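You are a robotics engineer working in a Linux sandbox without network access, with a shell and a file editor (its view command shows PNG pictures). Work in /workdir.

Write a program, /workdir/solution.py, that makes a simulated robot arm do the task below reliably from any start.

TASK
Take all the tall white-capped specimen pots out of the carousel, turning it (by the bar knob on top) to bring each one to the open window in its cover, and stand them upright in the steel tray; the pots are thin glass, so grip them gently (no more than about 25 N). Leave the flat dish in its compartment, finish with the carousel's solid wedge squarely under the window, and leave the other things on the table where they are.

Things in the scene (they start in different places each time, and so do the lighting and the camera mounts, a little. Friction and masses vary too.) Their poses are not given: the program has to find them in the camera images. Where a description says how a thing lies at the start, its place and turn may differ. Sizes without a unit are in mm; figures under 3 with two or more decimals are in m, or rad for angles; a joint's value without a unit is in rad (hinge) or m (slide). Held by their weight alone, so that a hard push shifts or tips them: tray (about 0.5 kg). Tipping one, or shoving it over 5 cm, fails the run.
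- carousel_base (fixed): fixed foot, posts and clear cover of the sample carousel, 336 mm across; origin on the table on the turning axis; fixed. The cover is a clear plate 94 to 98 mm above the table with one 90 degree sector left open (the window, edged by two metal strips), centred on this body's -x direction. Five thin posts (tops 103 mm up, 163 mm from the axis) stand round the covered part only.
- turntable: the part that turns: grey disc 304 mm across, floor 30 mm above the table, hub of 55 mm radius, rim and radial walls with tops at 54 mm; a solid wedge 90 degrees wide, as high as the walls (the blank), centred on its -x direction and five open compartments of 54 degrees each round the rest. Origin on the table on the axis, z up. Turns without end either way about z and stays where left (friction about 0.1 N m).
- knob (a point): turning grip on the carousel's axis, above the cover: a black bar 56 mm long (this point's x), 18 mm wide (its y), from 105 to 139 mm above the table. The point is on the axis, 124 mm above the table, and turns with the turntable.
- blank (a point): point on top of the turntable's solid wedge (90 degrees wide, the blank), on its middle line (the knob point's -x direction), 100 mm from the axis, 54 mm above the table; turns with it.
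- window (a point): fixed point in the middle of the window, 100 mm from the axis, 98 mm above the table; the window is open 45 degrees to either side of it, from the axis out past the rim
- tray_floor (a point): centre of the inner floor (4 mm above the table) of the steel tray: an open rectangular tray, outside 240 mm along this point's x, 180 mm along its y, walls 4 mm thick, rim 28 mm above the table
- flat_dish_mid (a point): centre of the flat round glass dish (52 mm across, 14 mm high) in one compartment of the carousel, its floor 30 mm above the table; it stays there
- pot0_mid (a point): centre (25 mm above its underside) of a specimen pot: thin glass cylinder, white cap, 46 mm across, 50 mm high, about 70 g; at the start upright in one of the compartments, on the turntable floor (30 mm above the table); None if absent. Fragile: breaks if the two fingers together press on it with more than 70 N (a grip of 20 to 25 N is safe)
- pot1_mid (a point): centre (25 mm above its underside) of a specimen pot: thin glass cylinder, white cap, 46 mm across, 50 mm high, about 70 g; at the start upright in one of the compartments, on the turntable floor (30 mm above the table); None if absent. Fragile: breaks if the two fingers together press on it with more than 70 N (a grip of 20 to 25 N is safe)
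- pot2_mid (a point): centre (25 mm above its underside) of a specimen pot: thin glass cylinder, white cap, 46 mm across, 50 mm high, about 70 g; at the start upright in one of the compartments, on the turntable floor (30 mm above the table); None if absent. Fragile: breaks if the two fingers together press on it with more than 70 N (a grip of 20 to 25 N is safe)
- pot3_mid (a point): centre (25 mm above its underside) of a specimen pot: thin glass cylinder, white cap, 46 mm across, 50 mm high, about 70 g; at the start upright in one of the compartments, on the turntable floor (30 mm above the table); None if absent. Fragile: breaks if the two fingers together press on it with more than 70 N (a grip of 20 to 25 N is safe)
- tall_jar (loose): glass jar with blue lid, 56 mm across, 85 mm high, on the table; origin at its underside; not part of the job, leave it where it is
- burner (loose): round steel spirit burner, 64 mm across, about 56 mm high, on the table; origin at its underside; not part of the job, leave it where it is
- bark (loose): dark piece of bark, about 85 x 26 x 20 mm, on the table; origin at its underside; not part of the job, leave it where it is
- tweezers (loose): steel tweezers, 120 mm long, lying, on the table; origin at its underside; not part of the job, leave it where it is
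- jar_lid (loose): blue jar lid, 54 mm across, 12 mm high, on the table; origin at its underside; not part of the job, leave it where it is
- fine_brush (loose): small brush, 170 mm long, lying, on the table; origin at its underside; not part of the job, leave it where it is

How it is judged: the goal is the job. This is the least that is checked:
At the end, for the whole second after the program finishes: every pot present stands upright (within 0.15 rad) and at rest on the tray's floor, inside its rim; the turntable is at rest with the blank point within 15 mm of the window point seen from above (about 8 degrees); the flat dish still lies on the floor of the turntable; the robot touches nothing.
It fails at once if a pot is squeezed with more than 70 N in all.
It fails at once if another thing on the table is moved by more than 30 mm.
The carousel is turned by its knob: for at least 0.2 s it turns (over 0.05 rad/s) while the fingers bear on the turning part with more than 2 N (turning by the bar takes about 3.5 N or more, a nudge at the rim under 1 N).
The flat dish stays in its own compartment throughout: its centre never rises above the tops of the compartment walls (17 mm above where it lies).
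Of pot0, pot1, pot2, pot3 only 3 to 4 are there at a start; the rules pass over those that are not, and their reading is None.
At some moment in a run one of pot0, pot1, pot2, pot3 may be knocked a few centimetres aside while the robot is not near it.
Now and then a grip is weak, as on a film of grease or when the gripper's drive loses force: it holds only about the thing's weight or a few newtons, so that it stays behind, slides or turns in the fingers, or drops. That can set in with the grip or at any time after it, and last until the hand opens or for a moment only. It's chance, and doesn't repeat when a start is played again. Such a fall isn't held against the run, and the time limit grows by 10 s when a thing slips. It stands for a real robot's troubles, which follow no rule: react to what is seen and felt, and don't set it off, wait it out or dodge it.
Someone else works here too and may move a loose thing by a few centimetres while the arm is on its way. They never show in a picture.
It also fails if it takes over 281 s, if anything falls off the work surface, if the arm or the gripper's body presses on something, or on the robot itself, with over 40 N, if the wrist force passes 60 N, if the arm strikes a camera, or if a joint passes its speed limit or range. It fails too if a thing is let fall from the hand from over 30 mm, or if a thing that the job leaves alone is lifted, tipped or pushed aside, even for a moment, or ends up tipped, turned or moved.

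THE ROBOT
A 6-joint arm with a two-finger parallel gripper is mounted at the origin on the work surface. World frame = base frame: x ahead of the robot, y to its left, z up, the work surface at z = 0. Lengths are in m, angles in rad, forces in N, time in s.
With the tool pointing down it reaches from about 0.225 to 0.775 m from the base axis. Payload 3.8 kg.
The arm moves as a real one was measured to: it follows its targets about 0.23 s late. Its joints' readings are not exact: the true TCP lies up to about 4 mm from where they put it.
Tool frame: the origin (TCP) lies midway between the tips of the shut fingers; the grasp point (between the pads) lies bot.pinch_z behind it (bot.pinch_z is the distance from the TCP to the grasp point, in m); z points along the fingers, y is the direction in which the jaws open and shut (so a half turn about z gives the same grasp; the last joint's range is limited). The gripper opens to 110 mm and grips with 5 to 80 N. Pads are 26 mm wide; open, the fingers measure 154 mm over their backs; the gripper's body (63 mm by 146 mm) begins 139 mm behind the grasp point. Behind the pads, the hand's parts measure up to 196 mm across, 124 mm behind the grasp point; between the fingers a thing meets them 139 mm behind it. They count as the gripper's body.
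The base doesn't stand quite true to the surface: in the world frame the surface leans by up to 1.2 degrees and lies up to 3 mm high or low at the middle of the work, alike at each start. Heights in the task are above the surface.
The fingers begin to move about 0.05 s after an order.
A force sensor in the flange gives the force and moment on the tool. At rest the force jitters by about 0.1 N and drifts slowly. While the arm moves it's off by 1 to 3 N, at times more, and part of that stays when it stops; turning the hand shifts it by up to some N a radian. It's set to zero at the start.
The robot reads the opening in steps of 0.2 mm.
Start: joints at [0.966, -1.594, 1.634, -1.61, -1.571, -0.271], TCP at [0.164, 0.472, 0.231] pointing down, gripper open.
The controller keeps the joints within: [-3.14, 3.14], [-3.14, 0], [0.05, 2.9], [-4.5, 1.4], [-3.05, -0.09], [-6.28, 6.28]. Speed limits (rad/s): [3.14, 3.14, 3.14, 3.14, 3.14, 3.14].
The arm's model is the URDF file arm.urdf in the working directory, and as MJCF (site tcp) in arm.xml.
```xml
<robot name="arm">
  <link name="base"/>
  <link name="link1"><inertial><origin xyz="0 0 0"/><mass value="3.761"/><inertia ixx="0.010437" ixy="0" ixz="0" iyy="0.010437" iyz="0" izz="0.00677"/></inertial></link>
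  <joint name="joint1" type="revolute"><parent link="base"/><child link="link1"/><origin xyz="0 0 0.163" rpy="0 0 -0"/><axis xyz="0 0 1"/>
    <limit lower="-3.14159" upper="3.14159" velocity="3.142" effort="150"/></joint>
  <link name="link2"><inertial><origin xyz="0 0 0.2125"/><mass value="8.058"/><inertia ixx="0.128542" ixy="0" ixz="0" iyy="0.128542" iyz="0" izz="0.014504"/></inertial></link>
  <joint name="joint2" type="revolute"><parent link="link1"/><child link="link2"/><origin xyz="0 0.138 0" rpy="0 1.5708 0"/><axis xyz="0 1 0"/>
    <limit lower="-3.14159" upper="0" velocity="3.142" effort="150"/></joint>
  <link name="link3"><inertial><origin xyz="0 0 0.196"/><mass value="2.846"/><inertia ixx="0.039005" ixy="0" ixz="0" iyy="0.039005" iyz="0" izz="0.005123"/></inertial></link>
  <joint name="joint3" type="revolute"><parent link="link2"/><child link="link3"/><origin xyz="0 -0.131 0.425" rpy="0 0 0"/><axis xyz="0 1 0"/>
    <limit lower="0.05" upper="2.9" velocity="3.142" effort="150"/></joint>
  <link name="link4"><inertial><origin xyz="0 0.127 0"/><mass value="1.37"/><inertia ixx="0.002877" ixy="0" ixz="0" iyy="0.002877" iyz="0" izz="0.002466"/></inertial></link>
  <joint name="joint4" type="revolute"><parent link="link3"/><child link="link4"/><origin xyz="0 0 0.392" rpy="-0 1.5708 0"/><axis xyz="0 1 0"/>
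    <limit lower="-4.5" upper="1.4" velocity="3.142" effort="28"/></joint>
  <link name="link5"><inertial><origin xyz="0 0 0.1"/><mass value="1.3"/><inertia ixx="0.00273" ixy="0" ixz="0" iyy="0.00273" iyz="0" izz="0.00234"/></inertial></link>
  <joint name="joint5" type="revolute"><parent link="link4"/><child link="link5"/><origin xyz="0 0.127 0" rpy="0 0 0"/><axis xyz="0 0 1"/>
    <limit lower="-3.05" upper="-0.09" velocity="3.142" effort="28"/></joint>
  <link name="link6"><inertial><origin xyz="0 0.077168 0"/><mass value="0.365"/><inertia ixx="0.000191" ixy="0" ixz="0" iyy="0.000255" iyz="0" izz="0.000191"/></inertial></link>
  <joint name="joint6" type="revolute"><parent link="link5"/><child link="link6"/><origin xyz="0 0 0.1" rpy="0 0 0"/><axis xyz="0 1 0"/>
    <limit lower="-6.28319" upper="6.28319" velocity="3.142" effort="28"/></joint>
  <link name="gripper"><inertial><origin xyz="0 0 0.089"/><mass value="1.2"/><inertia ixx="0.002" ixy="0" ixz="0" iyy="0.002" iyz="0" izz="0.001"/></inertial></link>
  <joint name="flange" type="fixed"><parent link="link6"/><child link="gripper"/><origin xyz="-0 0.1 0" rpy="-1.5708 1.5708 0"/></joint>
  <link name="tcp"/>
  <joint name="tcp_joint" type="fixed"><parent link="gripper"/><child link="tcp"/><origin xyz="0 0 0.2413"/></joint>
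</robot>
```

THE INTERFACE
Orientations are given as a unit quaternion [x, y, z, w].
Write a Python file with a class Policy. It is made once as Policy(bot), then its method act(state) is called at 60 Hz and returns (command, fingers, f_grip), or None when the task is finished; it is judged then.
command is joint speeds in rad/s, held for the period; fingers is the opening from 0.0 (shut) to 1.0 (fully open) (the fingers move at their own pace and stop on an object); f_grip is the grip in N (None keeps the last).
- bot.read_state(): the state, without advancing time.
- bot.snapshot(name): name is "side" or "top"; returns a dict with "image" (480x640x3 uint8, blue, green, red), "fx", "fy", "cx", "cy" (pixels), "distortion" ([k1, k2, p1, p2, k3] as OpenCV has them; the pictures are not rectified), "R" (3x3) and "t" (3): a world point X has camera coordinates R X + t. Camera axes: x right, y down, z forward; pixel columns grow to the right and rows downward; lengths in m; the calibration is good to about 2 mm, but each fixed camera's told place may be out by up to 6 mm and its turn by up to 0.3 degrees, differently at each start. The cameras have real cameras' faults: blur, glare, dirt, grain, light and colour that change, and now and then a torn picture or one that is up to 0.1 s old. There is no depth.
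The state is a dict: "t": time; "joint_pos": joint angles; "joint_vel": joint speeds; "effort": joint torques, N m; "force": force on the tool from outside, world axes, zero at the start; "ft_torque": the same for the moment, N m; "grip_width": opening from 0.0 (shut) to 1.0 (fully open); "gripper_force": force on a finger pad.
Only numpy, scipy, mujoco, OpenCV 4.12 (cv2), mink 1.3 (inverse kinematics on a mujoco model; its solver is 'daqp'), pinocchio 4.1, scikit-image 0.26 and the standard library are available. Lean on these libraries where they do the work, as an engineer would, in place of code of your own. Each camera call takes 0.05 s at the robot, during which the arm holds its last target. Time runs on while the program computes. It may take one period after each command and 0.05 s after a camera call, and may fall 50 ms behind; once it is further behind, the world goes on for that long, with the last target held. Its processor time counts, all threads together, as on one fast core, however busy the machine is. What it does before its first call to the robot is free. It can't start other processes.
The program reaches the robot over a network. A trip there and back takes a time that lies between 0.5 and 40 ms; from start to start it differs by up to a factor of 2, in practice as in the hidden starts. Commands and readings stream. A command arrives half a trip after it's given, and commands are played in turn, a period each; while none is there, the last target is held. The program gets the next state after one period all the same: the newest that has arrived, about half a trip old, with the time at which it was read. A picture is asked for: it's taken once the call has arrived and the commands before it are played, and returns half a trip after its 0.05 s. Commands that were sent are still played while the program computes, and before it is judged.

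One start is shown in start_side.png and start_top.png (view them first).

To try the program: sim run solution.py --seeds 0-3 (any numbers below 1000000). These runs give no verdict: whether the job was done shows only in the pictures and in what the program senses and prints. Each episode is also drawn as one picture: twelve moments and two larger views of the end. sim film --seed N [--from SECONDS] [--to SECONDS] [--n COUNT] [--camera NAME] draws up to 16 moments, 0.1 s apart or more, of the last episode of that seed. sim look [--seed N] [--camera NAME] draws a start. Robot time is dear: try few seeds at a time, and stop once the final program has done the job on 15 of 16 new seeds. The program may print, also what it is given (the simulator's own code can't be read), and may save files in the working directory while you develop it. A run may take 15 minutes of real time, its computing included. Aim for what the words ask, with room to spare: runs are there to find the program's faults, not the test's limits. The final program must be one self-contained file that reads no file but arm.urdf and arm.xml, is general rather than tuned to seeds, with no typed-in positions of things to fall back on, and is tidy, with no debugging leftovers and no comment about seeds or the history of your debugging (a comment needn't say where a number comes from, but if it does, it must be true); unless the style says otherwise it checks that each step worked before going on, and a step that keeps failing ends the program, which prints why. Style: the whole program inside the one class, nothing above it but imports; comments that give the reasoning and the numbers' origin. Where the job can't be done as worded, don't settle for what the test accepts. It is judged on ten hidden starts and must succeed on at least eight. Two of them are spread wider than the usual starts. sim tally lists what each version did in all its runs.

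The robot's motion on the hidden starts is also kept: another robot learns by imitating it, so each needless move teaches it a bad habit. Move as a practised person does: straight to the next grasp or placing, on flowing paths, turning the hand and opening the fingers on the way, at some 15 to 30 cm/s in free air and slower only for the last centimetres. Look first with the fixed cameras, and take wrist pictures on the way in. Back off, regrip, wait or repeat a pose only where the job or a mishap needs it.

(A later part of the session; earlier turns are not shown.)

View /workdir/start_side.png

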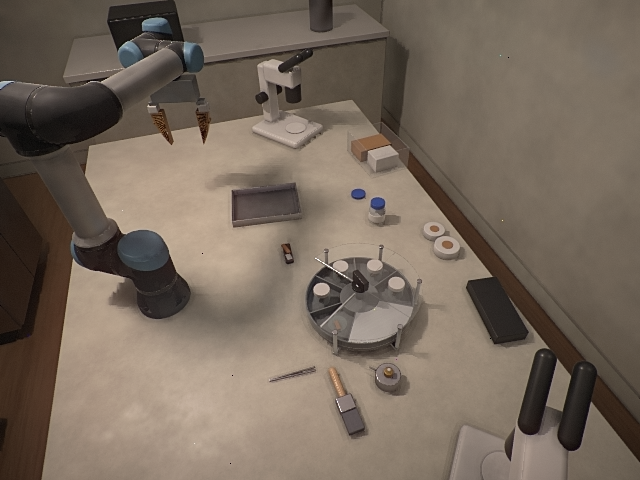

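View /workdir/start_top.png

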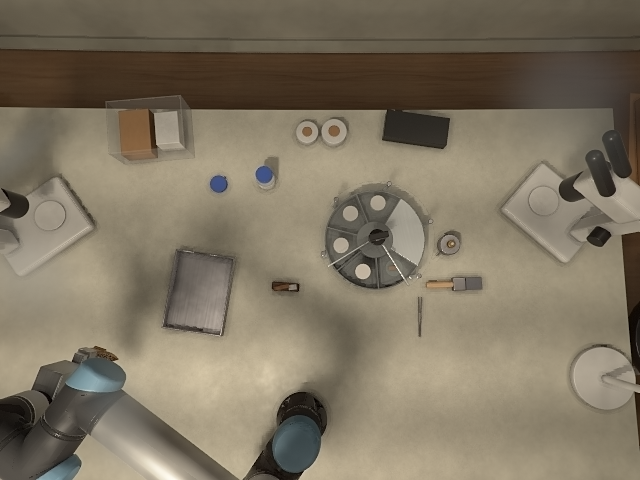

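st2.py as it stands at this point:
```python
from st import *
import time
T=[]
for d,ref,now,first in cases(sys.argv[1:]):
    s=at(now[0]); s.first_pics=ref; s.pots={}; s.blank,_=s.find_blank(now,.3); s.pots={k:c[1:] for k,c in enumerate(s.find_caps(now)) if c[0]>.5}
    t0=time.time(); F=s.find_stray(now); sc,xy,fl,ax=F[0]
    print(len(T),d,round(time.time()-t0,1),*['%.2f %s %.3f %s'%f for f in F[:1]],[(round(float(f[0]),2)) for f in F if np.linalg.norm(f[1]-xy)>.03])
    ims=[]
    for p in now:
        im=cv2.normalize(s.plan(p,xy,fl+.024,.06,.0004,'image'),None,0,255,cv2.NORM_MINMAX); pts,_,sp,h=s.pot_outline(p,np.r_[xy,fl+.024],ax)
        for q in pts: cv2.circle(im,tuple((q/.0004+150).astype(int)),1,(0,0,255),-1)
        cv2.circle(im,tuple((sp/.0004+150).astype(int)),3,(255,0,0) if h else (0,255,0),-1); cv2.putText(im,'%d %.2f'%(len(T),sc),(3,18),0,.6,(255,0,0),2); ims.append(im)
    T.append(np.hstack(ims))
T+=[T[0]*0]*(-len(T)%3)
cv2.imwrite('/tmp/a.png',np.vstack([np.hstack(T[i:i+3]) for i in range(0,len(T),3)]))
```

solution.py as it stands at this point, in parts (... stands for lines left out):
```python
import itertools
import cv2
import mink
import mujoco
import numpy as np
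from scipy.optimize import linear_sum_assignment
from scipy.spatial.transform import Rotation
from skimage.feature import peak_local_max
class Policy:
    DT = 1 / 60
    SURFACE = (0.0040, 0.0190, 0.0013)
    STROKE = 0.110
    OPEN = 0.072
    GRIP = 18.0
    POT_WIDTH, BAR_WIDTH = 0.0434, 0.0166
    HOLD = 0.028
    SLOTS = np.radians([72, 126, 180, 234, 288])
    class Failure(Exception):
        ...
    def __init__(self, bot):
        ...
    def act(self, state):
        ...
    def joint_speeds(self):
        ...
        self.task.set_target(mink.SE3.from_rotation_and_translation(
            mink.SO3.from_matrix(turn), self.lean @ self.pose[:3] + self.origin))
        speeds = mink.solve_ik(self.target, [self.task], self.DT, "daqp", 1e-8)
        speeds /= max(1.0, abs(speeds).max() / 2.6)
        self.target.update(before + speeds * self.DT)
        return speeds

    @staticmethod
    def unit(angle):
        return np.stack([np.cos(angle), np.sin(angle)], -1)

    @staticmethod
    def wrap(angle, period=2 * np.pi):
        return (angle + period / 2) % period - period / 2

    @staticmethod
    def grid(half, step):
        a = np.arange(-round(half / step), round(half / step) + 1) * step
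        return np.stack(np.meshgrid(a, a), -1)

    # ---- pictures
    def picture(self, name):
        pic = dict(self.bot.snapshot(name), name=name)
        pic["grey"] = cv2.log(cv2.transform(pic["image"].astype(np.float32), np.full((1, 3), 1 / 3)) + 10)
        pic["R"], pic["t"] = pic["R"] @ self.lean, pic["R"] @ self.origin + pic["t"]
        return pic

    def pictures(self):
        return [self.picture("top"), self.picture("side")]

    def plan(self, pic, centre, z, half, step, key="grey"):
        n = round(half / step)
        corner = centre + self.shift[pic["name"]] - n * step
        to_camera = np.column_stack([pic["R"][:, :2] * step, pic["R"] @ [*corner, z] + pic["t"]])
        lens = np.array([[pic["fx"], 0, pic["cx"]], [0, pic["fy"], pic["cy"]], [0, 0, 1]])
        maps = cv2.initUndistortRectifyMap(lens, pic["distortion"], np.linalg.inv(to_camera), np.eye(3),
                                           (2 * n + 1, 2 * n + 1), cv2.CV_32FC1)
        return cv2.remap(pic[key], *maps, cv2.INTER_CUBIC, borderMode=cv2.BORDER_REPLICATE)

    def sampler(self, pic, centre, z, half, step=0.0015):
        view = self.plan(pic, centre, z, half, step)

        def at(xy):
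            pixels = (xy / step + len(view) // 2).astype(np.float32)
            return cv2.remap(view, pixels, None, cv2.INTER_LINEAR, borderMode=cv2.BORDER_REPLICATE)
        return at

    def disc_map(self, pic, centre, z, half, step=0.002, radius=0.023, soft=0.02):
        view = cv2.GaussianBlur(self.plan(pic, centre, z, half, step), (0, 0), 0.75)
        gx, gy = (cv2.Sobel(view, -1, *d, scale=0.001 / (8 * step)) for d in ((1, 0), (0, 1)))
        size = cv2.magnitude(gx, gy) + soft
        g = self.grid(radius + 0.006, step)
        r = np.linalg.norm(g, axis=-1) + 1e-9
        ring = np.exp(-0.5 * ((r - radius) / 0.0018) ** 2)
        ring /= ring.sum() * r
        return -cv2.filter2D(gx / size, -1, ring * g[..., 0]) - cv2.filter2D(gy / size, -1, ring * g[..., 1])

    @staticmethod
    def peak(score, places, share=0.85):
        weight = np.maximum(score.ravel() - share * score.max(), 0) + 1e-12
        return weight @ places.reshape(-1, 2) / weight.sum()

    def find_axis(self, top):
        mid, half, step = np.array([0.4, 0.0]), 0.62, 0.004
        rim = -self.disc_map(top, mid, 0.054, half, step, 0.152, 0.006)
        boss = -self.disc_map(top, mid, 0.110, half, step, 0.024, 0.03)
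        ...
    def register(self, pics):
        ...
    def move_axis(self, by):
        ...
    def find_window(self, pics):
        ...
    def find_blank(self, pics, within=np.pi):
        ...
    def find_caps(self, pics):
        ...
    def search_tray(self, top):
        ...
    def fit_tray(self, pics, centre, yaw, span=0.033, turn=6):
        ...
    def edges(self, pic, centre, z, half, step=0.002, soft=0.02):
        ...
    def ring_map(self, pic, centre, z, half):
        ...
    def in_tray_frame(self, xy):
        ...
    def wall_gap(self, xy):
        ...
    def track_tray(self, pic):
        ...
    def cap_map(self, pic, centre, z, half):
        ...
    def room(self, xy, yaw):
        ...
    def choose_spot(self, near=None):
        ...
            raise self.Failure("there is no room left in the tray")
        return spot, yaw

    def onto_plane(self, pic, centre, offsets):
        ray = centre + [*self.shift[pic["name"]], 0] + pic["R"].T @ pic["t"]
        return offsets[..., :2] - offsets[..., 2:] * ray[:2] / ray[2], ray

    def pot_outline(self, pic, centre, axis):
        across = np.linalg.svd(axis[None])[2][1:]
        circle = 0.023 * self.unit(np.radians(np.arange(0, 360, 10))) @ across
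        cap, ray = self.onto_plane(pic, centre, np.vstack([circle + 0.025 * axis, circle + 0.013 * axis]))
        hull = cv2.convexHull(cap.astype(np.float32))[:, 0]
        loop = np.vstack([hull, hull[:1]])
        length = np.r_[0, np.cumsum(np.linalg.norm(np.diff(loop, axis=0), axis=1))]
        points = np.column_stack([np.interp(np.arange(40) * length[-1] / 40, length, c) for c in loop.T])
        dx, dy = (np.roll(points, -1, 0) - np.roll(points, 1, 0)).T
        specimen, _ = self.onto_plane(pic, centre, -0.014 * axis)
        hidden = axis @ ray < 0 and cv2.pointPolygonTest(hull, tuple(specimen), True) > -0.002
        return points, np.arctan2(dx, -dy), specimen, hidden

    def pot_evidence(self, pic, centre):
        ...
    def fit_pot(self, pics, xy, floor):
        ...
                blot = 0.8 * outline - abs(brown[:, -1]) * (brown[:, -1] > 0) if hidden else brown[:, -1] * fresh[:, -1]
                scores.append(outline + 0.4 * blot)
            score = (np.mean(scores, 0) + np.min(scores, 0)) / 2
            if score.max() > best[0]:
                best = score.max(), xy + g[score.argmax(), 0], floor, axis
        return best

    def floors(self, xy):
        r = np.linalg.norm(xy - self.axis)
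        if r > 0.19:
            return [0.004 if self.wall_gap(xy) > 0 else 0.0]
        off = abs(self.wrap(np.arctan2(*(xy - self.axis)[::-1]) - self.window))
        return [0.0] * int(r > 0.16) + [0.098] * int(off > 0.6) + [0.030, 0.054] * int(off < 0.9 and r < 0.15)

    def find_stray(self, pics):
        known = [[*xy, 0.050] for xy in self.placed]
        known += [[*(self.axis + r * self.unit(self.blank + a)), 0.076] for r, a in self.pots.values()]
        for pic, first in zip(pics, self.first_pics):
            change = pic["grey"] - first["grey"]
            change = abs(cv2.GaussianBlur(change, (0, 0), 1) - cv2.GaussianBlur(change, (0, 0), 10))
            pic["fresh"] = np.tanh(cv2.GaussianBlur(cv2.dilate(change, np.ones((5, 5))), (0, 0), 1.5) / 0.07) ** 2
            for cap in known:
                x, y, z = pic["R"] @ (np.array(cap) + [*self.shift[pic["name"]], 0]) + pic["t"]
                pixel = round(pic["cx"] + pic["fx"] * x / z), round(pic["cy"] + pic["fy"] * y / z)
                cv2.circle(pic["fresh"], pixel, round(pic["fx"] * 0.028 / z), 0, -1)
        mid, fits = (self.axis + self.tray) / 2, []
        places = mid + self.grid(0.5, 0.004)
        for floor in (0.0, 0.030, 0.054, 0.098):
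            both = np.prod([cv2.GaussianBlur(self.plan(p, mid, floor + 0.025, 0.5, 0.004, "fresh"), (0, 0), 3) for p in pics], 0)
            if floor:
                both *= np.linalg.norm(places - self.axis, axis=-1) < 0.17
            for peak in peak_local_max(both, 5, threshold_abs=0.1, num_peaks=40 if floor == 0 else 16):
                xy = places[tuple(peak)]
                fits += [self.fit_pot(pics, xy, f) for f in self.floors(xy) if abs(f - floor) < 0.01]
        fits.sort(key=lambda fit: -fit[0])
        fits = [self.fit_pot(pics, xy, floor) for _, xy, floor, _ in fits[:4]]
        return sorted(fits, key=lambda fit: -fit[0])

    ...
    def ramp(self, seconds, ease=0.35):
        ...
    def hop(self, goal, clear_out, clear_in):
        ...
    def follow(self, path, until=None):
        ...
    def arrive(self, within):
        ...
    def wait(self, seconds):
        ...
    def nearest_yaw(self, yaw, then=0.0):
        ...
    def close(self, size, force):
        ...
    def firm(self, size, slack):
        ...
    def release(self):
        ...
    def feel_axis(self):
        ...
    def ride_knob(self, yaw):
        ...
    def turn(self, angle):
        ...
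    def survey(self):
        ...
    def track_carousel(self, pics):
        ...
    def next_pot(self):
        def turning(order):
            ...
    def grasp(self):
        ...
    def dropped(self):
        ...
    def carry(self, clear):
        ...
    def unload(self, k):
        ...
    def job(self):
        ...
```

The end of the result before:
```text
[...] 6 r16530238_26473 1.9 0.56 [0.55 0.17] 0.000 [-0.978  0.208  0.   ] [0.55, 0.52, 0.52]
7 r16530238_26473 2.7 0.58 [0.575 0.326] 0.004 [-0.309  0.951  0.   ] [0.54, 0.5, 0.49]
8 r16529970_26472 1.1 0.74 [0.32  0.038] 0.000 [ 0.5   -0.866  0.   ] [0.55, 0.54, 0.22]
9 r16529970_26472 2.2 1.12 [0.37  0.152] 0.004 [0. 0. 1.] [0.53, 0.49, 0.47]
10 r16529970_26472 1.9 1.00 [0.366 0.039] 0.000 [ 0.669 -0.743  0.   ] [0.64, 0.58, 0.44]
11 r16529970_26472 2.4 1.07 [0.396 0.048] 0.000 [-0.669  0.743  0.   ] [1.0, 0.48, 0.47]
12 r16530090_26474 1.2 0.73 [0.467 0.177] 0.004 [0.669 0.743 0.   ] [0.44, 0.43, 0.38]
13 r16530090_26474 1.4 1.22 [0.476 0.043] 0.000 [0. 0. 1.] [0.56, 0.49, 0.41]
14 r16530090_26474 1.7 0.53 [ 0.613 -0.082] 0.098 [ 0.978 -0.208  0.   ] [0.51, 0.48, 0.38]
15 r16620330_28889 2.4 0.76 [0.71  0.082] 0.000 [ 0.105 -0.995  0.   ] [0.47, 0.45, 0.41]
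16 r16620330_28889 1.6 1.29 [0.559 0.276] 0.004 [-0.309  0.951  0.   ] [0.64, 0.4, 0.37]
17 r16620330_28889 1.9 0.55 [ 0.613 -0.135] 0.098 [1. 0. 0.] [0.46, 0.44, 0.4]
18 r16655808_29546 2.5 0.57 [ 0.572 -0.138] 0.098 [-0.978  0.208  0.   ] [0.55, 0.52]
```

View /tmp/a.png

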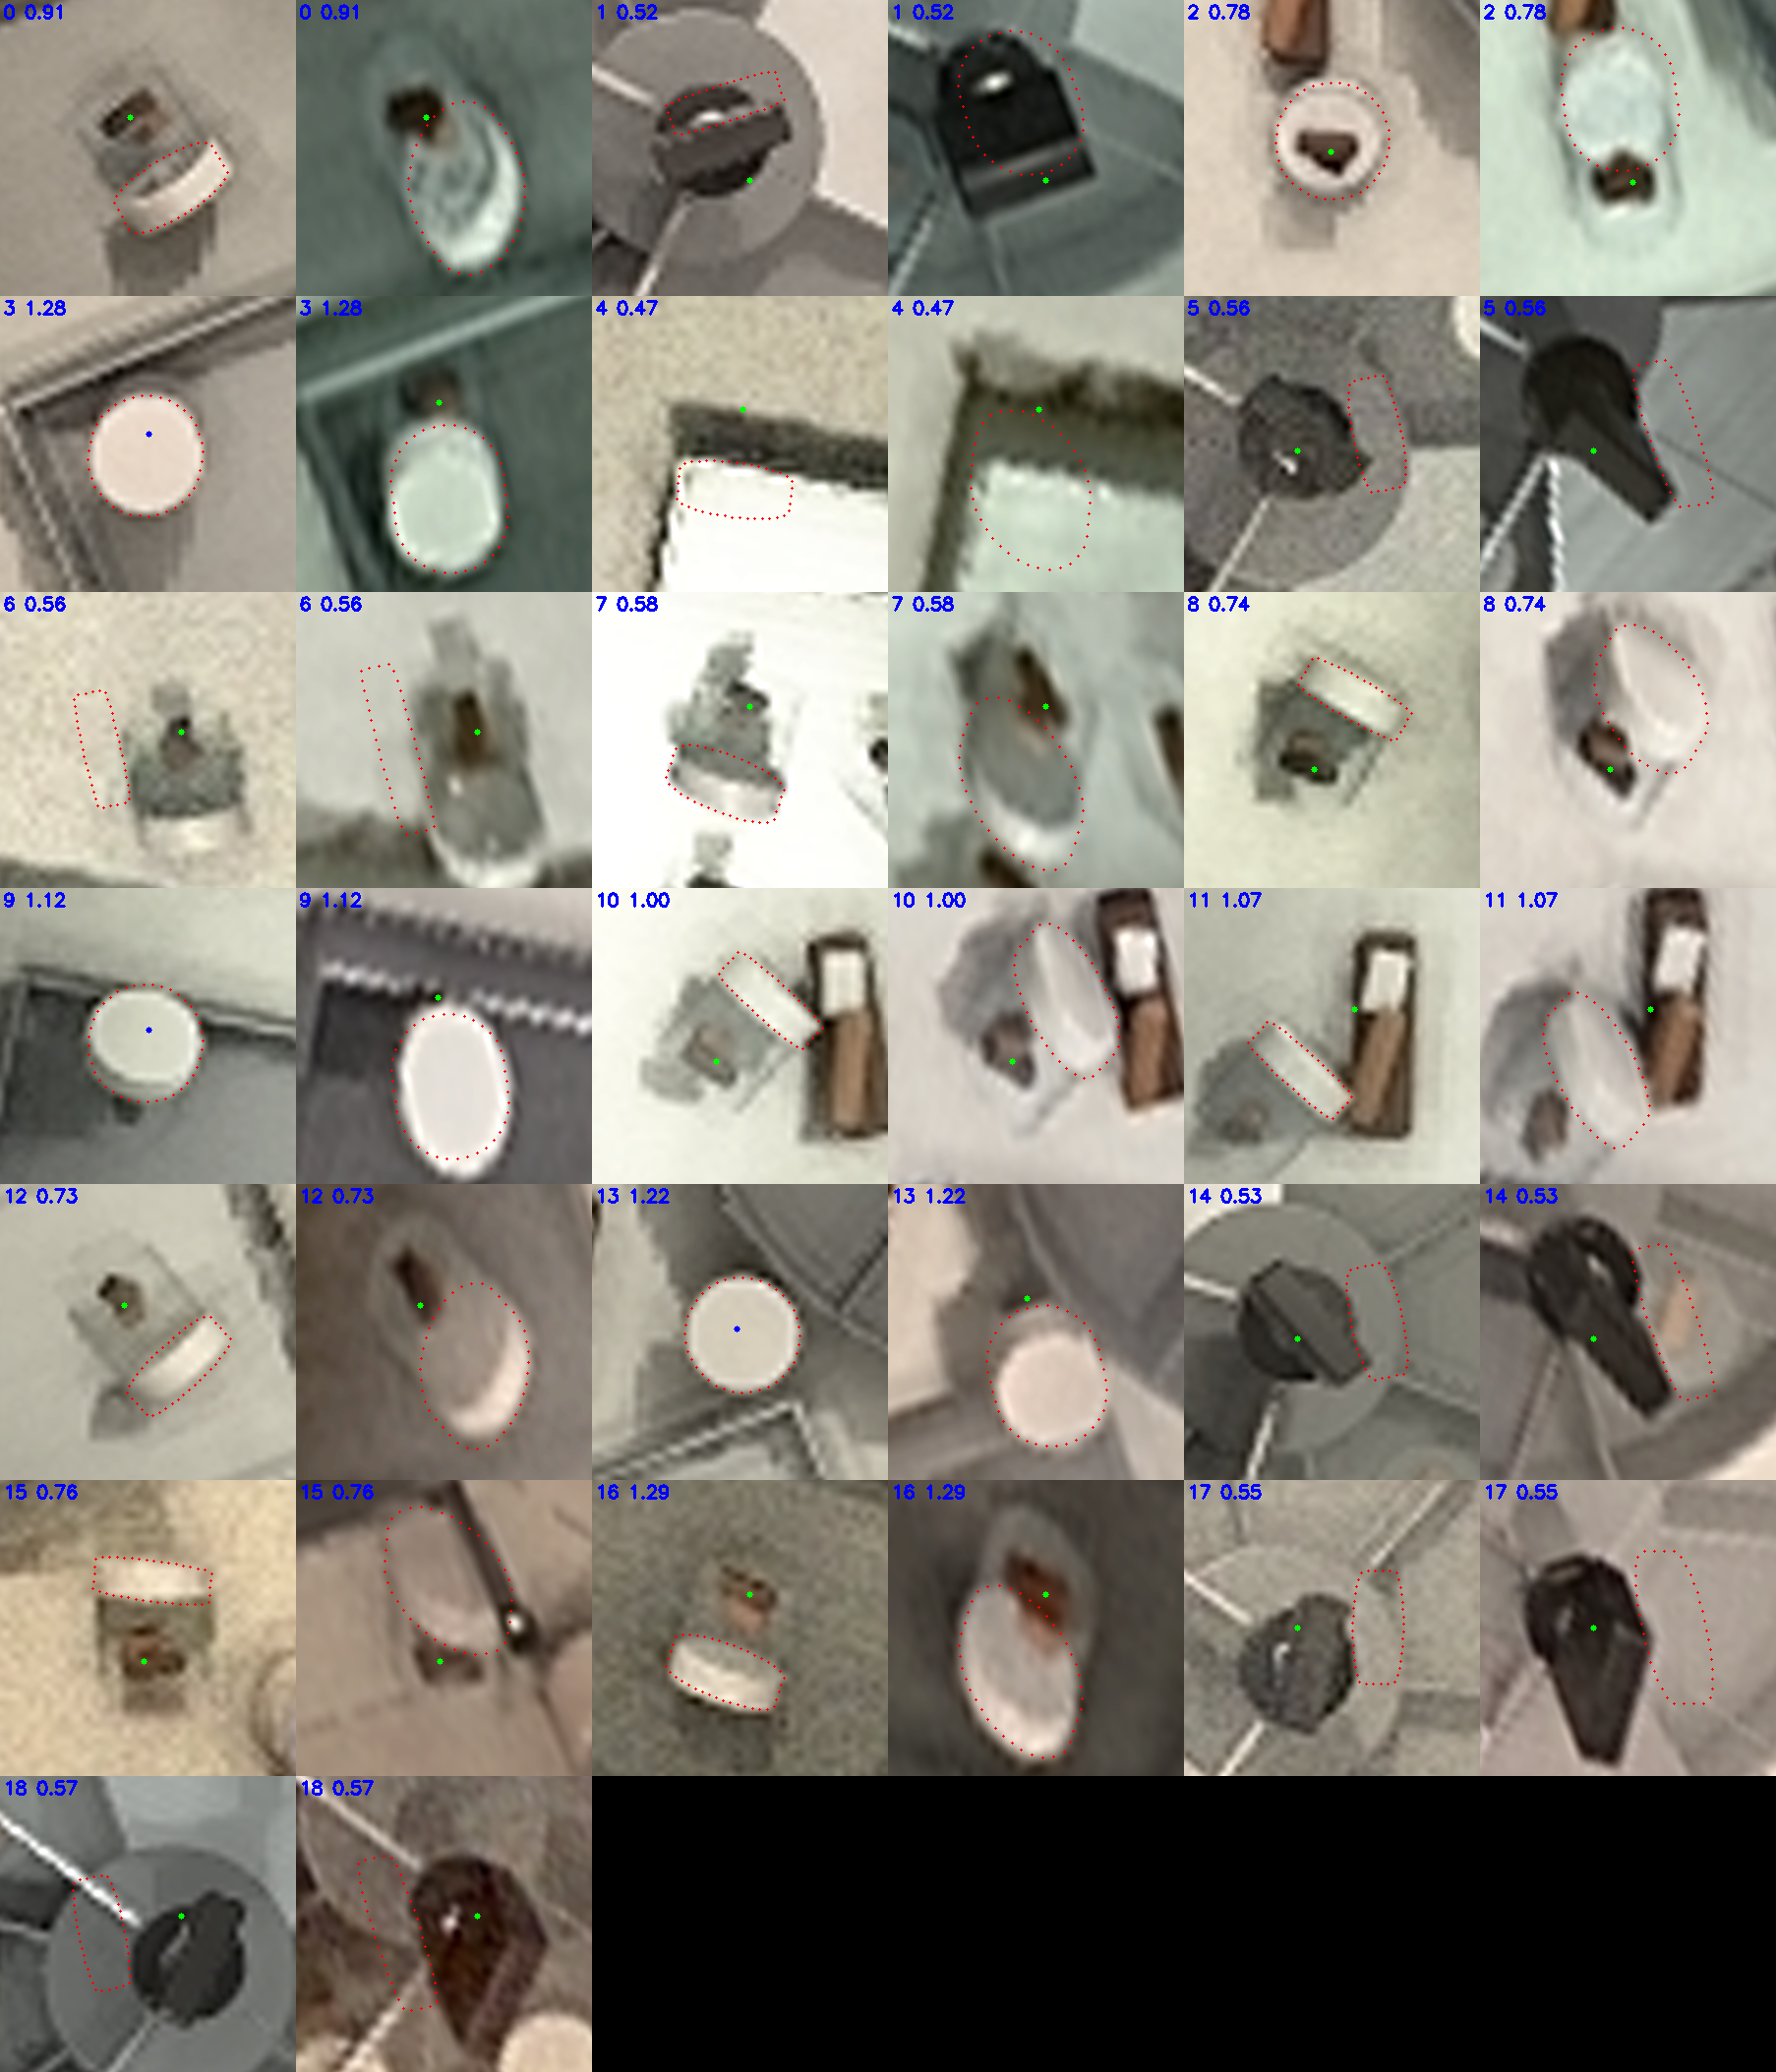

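```bash
cd /workdir; python3 - <<'E'
s=open('solution.py').read()
i=s.index("    def pot_outline"); j=s.index("    def floors")
s=s[:i]+'''    @staticmethod
    def hull_points(points):
        hull = cv2.convexHull(points.astype(np.float32))[:, 0]
        loop = np.vstack([hull, hull[:1]])
        length = np.r_[0, np.cumsum(np.linalg.norm(np.diff(loop, axis=0), axis=1))]
        even = np.column_stack([np.interp(np.arange(32) * length[-1] / 32, length, c) for c in loop.T])
        dx, dy = (np.roll(even, -1, 0) - np.roll(even, 1, 0)).T
        return even.astype(np.float32), np.arctan2(dx, -dy)

    def pot_outline(self, pic, centre, axis):
        circle = 0.0225 * self.unit(np.radians(np.arange(0, 360, 10))) @ np.linalg.svd(axis[None])[2][1:]
        (lid, skirt, base), ray = self.onto_plane(pic, centre, circle + np.array([0.025, 0.013, -0.025])[:, None, None] * axis)
        facing = axis @ ray < 0
        cap, face, glass = (self.hull_points(p) for p in (np.vstack([lid, skirt]), lid if facing else skirt, np.vstack([skirt, base])))
        specimen, _ = self.onto_plane(pic, centre, -0.014 * axis)
        hidden = facing and cv2.pointPolygonTest(cap[0], tuple(specimen), True) > -0.002
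        points, inward = (np.concatenate(part) for part in zip(cap, face, glass))
        return points, inward, specimen, hidden

    def pot_evidence(self, pic, centre):
        gx, gy = cv2.split(self.edges(pic, centre[:2], centre[2], 0.09, soft=0.005))
        fresh, colour = (self.plan(pic, centre[:2], centre[2], 0.09, 0.002, key) for key in ("fresh", "image"))
        blue, green, red = cv2.split(np.log(colour.astype(np.float32) + 10))
        brown = cv2.GaussianBlur(1.5 * red - 1.25 * (blue + green), (0, 0), 1.5)
        ring = np.sort([np.roll(brown, k, (0, 1)) for k in np.round(9 * self.unit(np.arange(12) * np.pi / 6)).astype(int)], 0)
        return np.dstack([gx, gy, np.tanh((brown - ring[-3]) / 0.35), fresh])

    def fit_pot(self, pics, xy, floor):
        g = self.grid(0.024, 0.003).reshape(-1, 1, 2)
        lying = [np.r_[self.unit(a), 0] for a in np.radians(np.arange(0, 360, 12))]
        centre, best = np.r_[xy, floor + 0.024], (-1,)
        views = [self.pot_evidence(p, centre) for p in pics]
        for axis in np.array([[0, 0, 1], [0, 0, -1], *lying], float):
            scores = []
            for pic, view in zip(pics, views):
                points, inward, specimen, hidden = self.pot_outline(pic, centre, axis)
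                pixels = ((g + np.vstack([points, specimen])) / 0.002 + len(view) // 2).astype(np.float32)
                gx, gy, brown, fresh = cv2.split(cv2.remap(view, pixels, None, cv2.INTER_LINEAR))
                normal = gx[:, :-1] * np.cos(inward) + gy[:, :-1] * np.sin(inward)
                along = gy[:, :-1] * np.cos(inward) - gx[:, :-1] * np.sin(inward)
                cap, face, glass = (fresh[:, :-1] * (normal ** 2 - along ** 2)).reshape(-1, 3, 32).mean(2).T
                outline = 0.5 * cap + 0.25 * face + 0.25 * glass + 0.25 * (fresh[:, :32] * normal[:, :32]).mean(1)
                blot = outline - np.maximum(brown[:, -1], 0) if hidden else brown[:, -1].clip(-0.3) * fresh[:, -1]
                scores.append(outline + 0.3 * blot)
            score = (np.mean(scores, 0) + np.min(scores, 0)) / 2
            if score.max() > best[0]:
                best = score.max(), xy + g[score.argmax(), 0], floor, axis
        return best

'''+s[j:]
s=s.replace("        for pic, first in zip(pics, self.first_pics):","        known += [[*self.axis, z] for z in (0.105, 0.130)]\n        for pic, first in zip(pics, self.first_pics):")
s=s.replace("(0, 0), 1.5) / 0.07) ** 2","(0, 0), 2) / 0.04) ** 2").replace("np.ones((5, 5))","np.ones((7, 7))")
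s=s.replace('''"fresh"), (0, 0), 3) for p in pics], 0)''','''"change"), (0, 0), 3) for p in pics], 0)''')
s=s.replace('''        mid, fits = (self.axis''','''            pic["change"] = np.tanh(change / 0.15) * pic["fresh"]
        mid, fits = (self.axis''').replace("threshold_abs=0.1, num","threshold_abs=0.005, num")
open('solution.py','w').write(s)
E
python3 st2.py o2.txt
```

View /tmp/a.png

```text
0 r16529980_26469 4.5 0.46 [0.459 0.302] 0.004 [0.5   0.866 0.   ] [0.39, 0.38, 0.33]
1 r16529980_26469 5.0 0.39 [0.51  0.027] 0.030 [0.309 0.951 0.   ] [0.29, 0.29]
2 r16529980_26469 4.3 0.77 [0.377 0.117] 0.000 [ 0.  0. -1.] [0.51, 0.36, 0.3]
3 r16529980_26469 5.1 1.09 [0.353 0.279] 0.004 [0. 0. 1.] [0.88, 0.5, 0.37]
4 r16530238_26473 4.7 0.50 [0.648 0.345] 0.004 [0.669 0.743 0.   ] [0.35, 0.29, 0.26]
5 r16530238_26473 4.9 0.52 [0.484 0.328] 0.004 [-0.309  0.951  0.   ] [0.47, 0.39, 0.35]
6 r16530238_26473 5.0 0.56 [0.565 0.185] 0.000 [0.105 0.995 0.   ] [0.44, 0.38, 0.37]
7 r16530238_26473 5.8 0.58 [0.575 0.325] 0.004 [-0.309  0.951  0.   ] [0.51, 0.36, 0.36]
8 r16529970_26472 3.1 0.66 [0.32  0.035] 0.000 [ 0.5   -0.866  0.   ] [0.51, 0.33, 0.3]
9 r16529970_26472 4.6 0.81 [0.37  0.151] 0.004 [0. 0. 1.] [0.38, 0.35, 0.31]
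10 r16529970_26472 5.4 0.83 [0.366 0.04 ] 0.000 [ 0.669 -0.743  0.   ] [0.57, 0.44]
11 r16529970_26472 7.0 0.82 [0.371 0.076] 0.000 [ 0.669 -0.743  0.   ] [0.81, 0.38, 0.37]
12 r16530090_26474 3.3 0.75 [0.468 0.175] 0.004 [0.669 0.743 0.   ] [0.34, 0.32, 0.32]
13 r16530090_26474 4.4 1.07 [0.477 0.043] 0.000 [0. 0. 1.] [0.33, 0.32, 0.25]
14 r16530090_26474 4.2 0.33 [ 0.475 -0.101] 0.030 [ 0.309 -0.951  0.   ] [0.26, 0.24]
15 r16620330_28889 5.6 0.72 [0.707 0.08 ] 0.000 [ 0.105 -0.995  0.   ] [0.34, 0.29, 0.29]
16 r16620330_28889 4.2 1.08 [0.559 0.278] 0.004 [-0.309  0.951  0.   ] [0.36, 0.32, 0.3]
17 r16620330_28889 5.8 1.03 [0.544 0.117] 0.000 [0. 0. 1.] [0.34, 0.33, 0.3]
18 r16655808_29546 6.0 0.47 [ 0.474 -0.177] 0.030 [ 0.978 -0.208  0.   ] [0.4, 0.38, 0.33]
```

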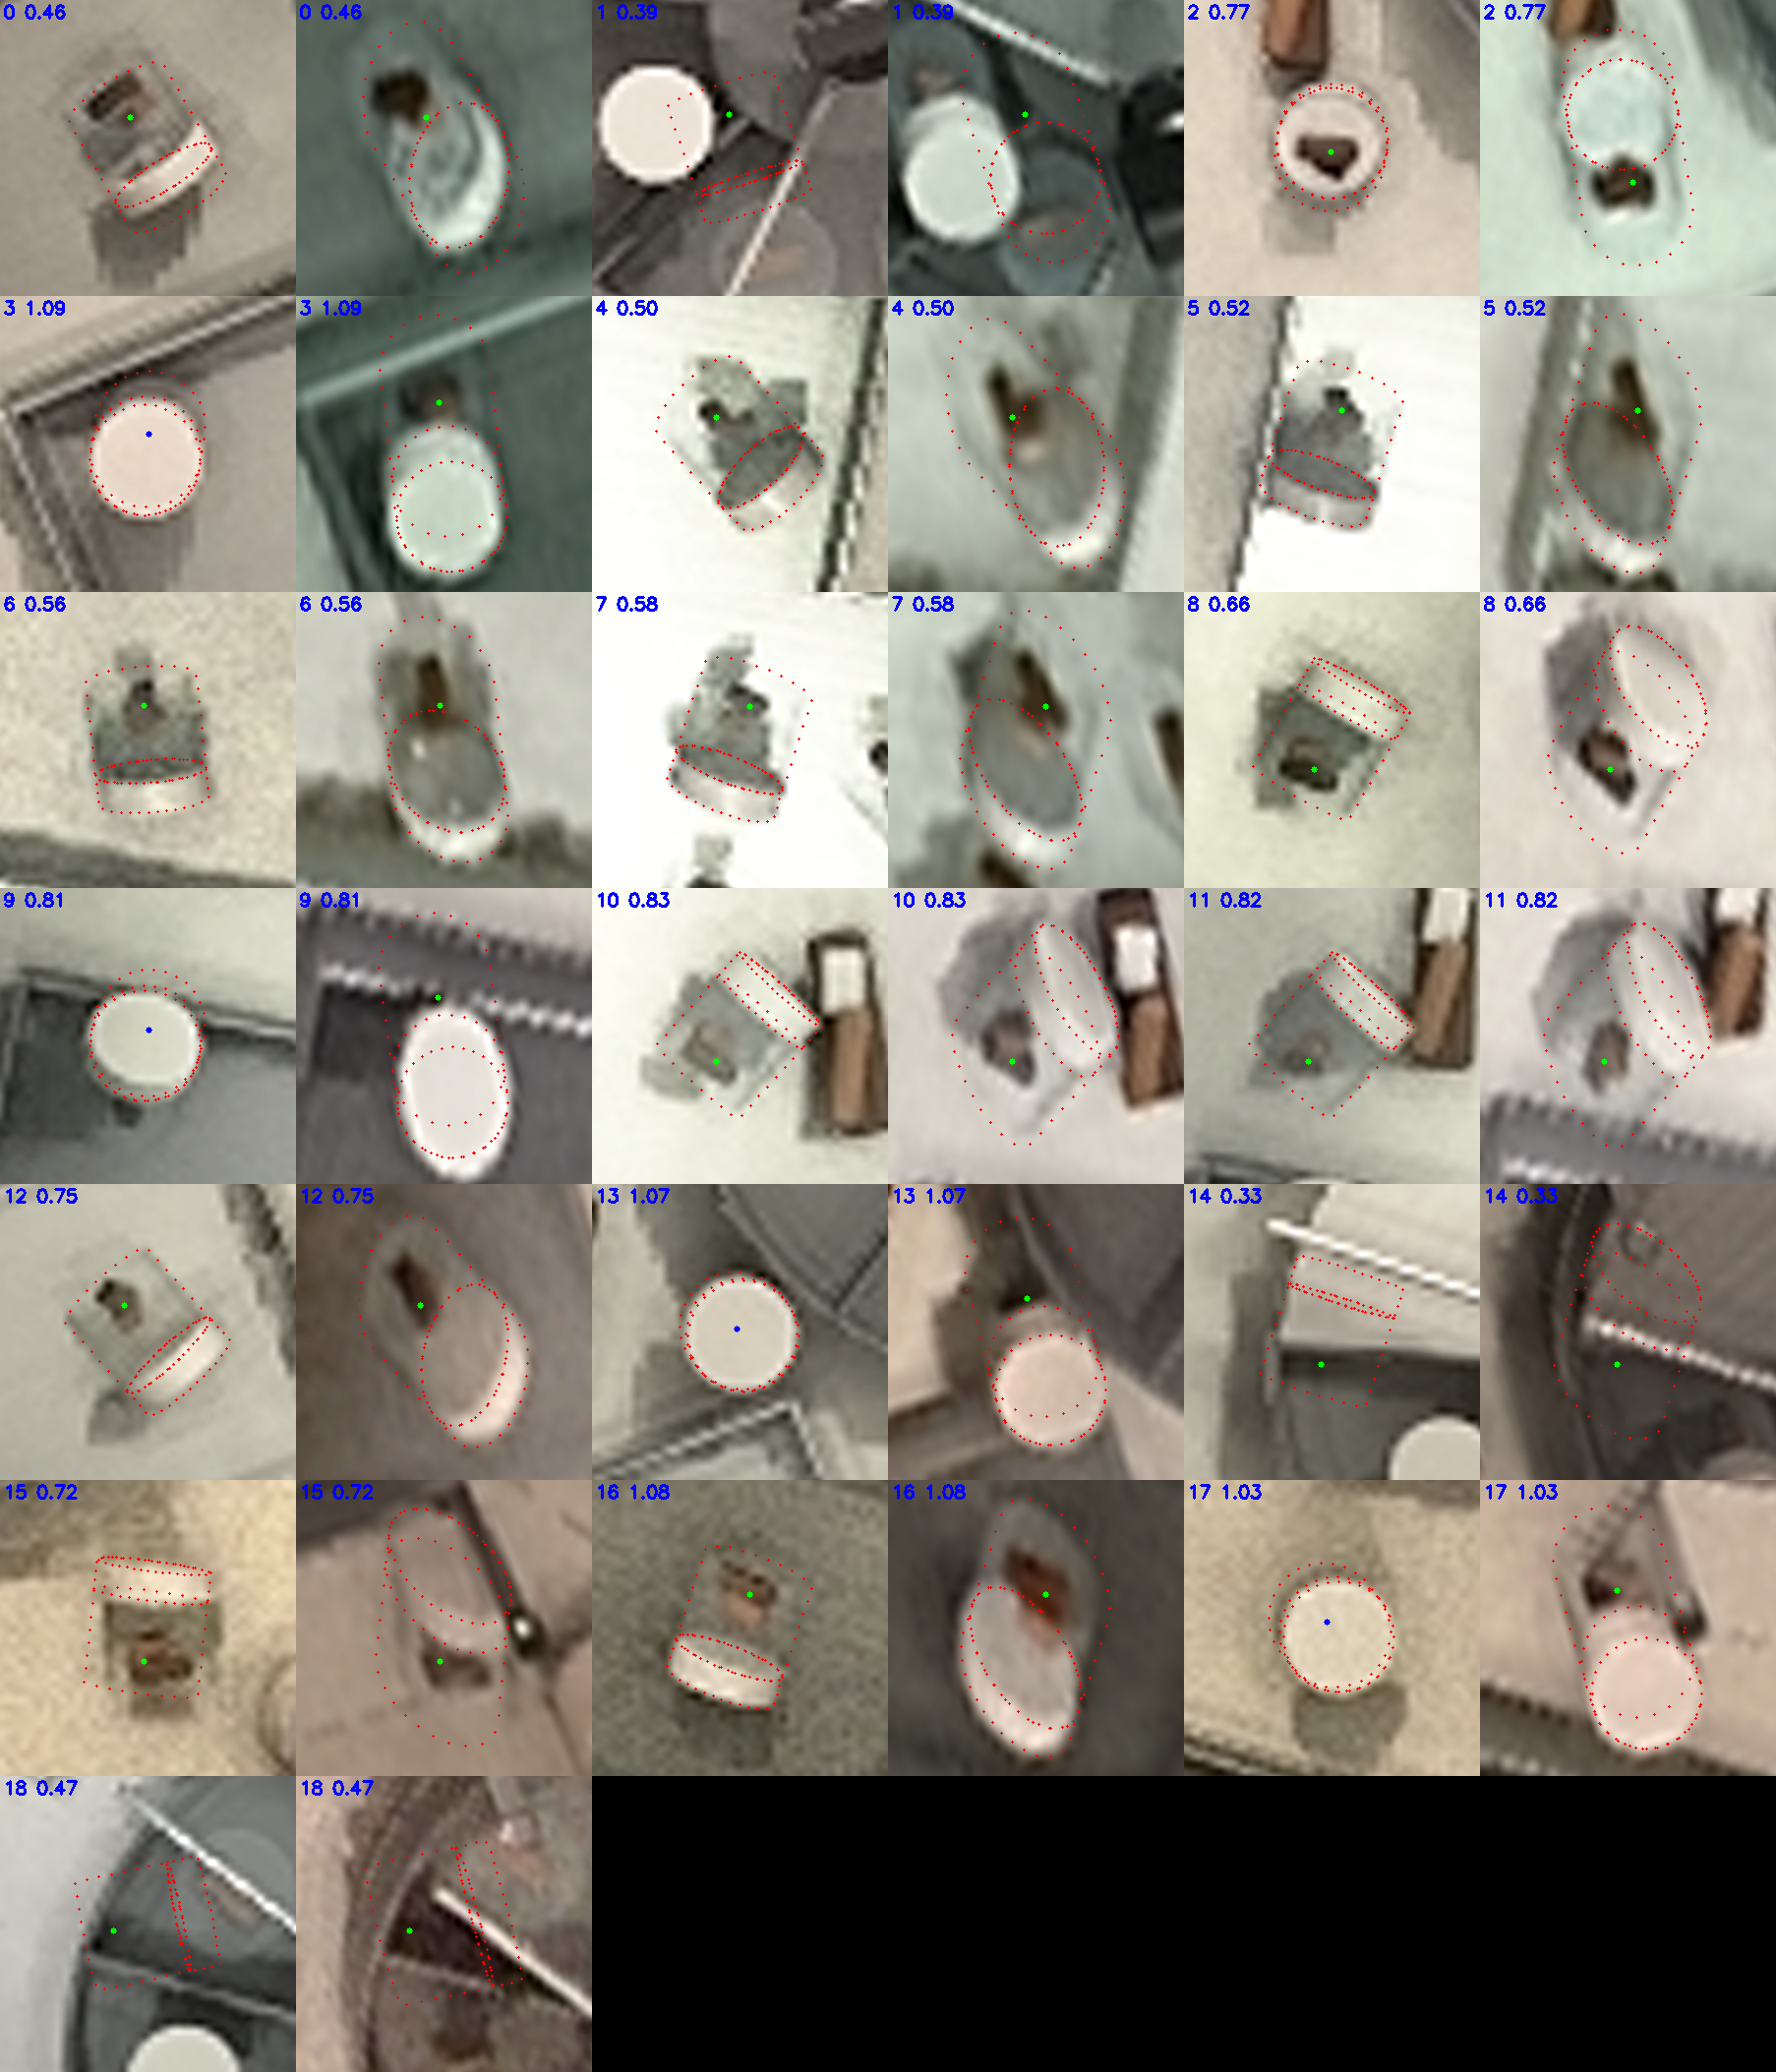

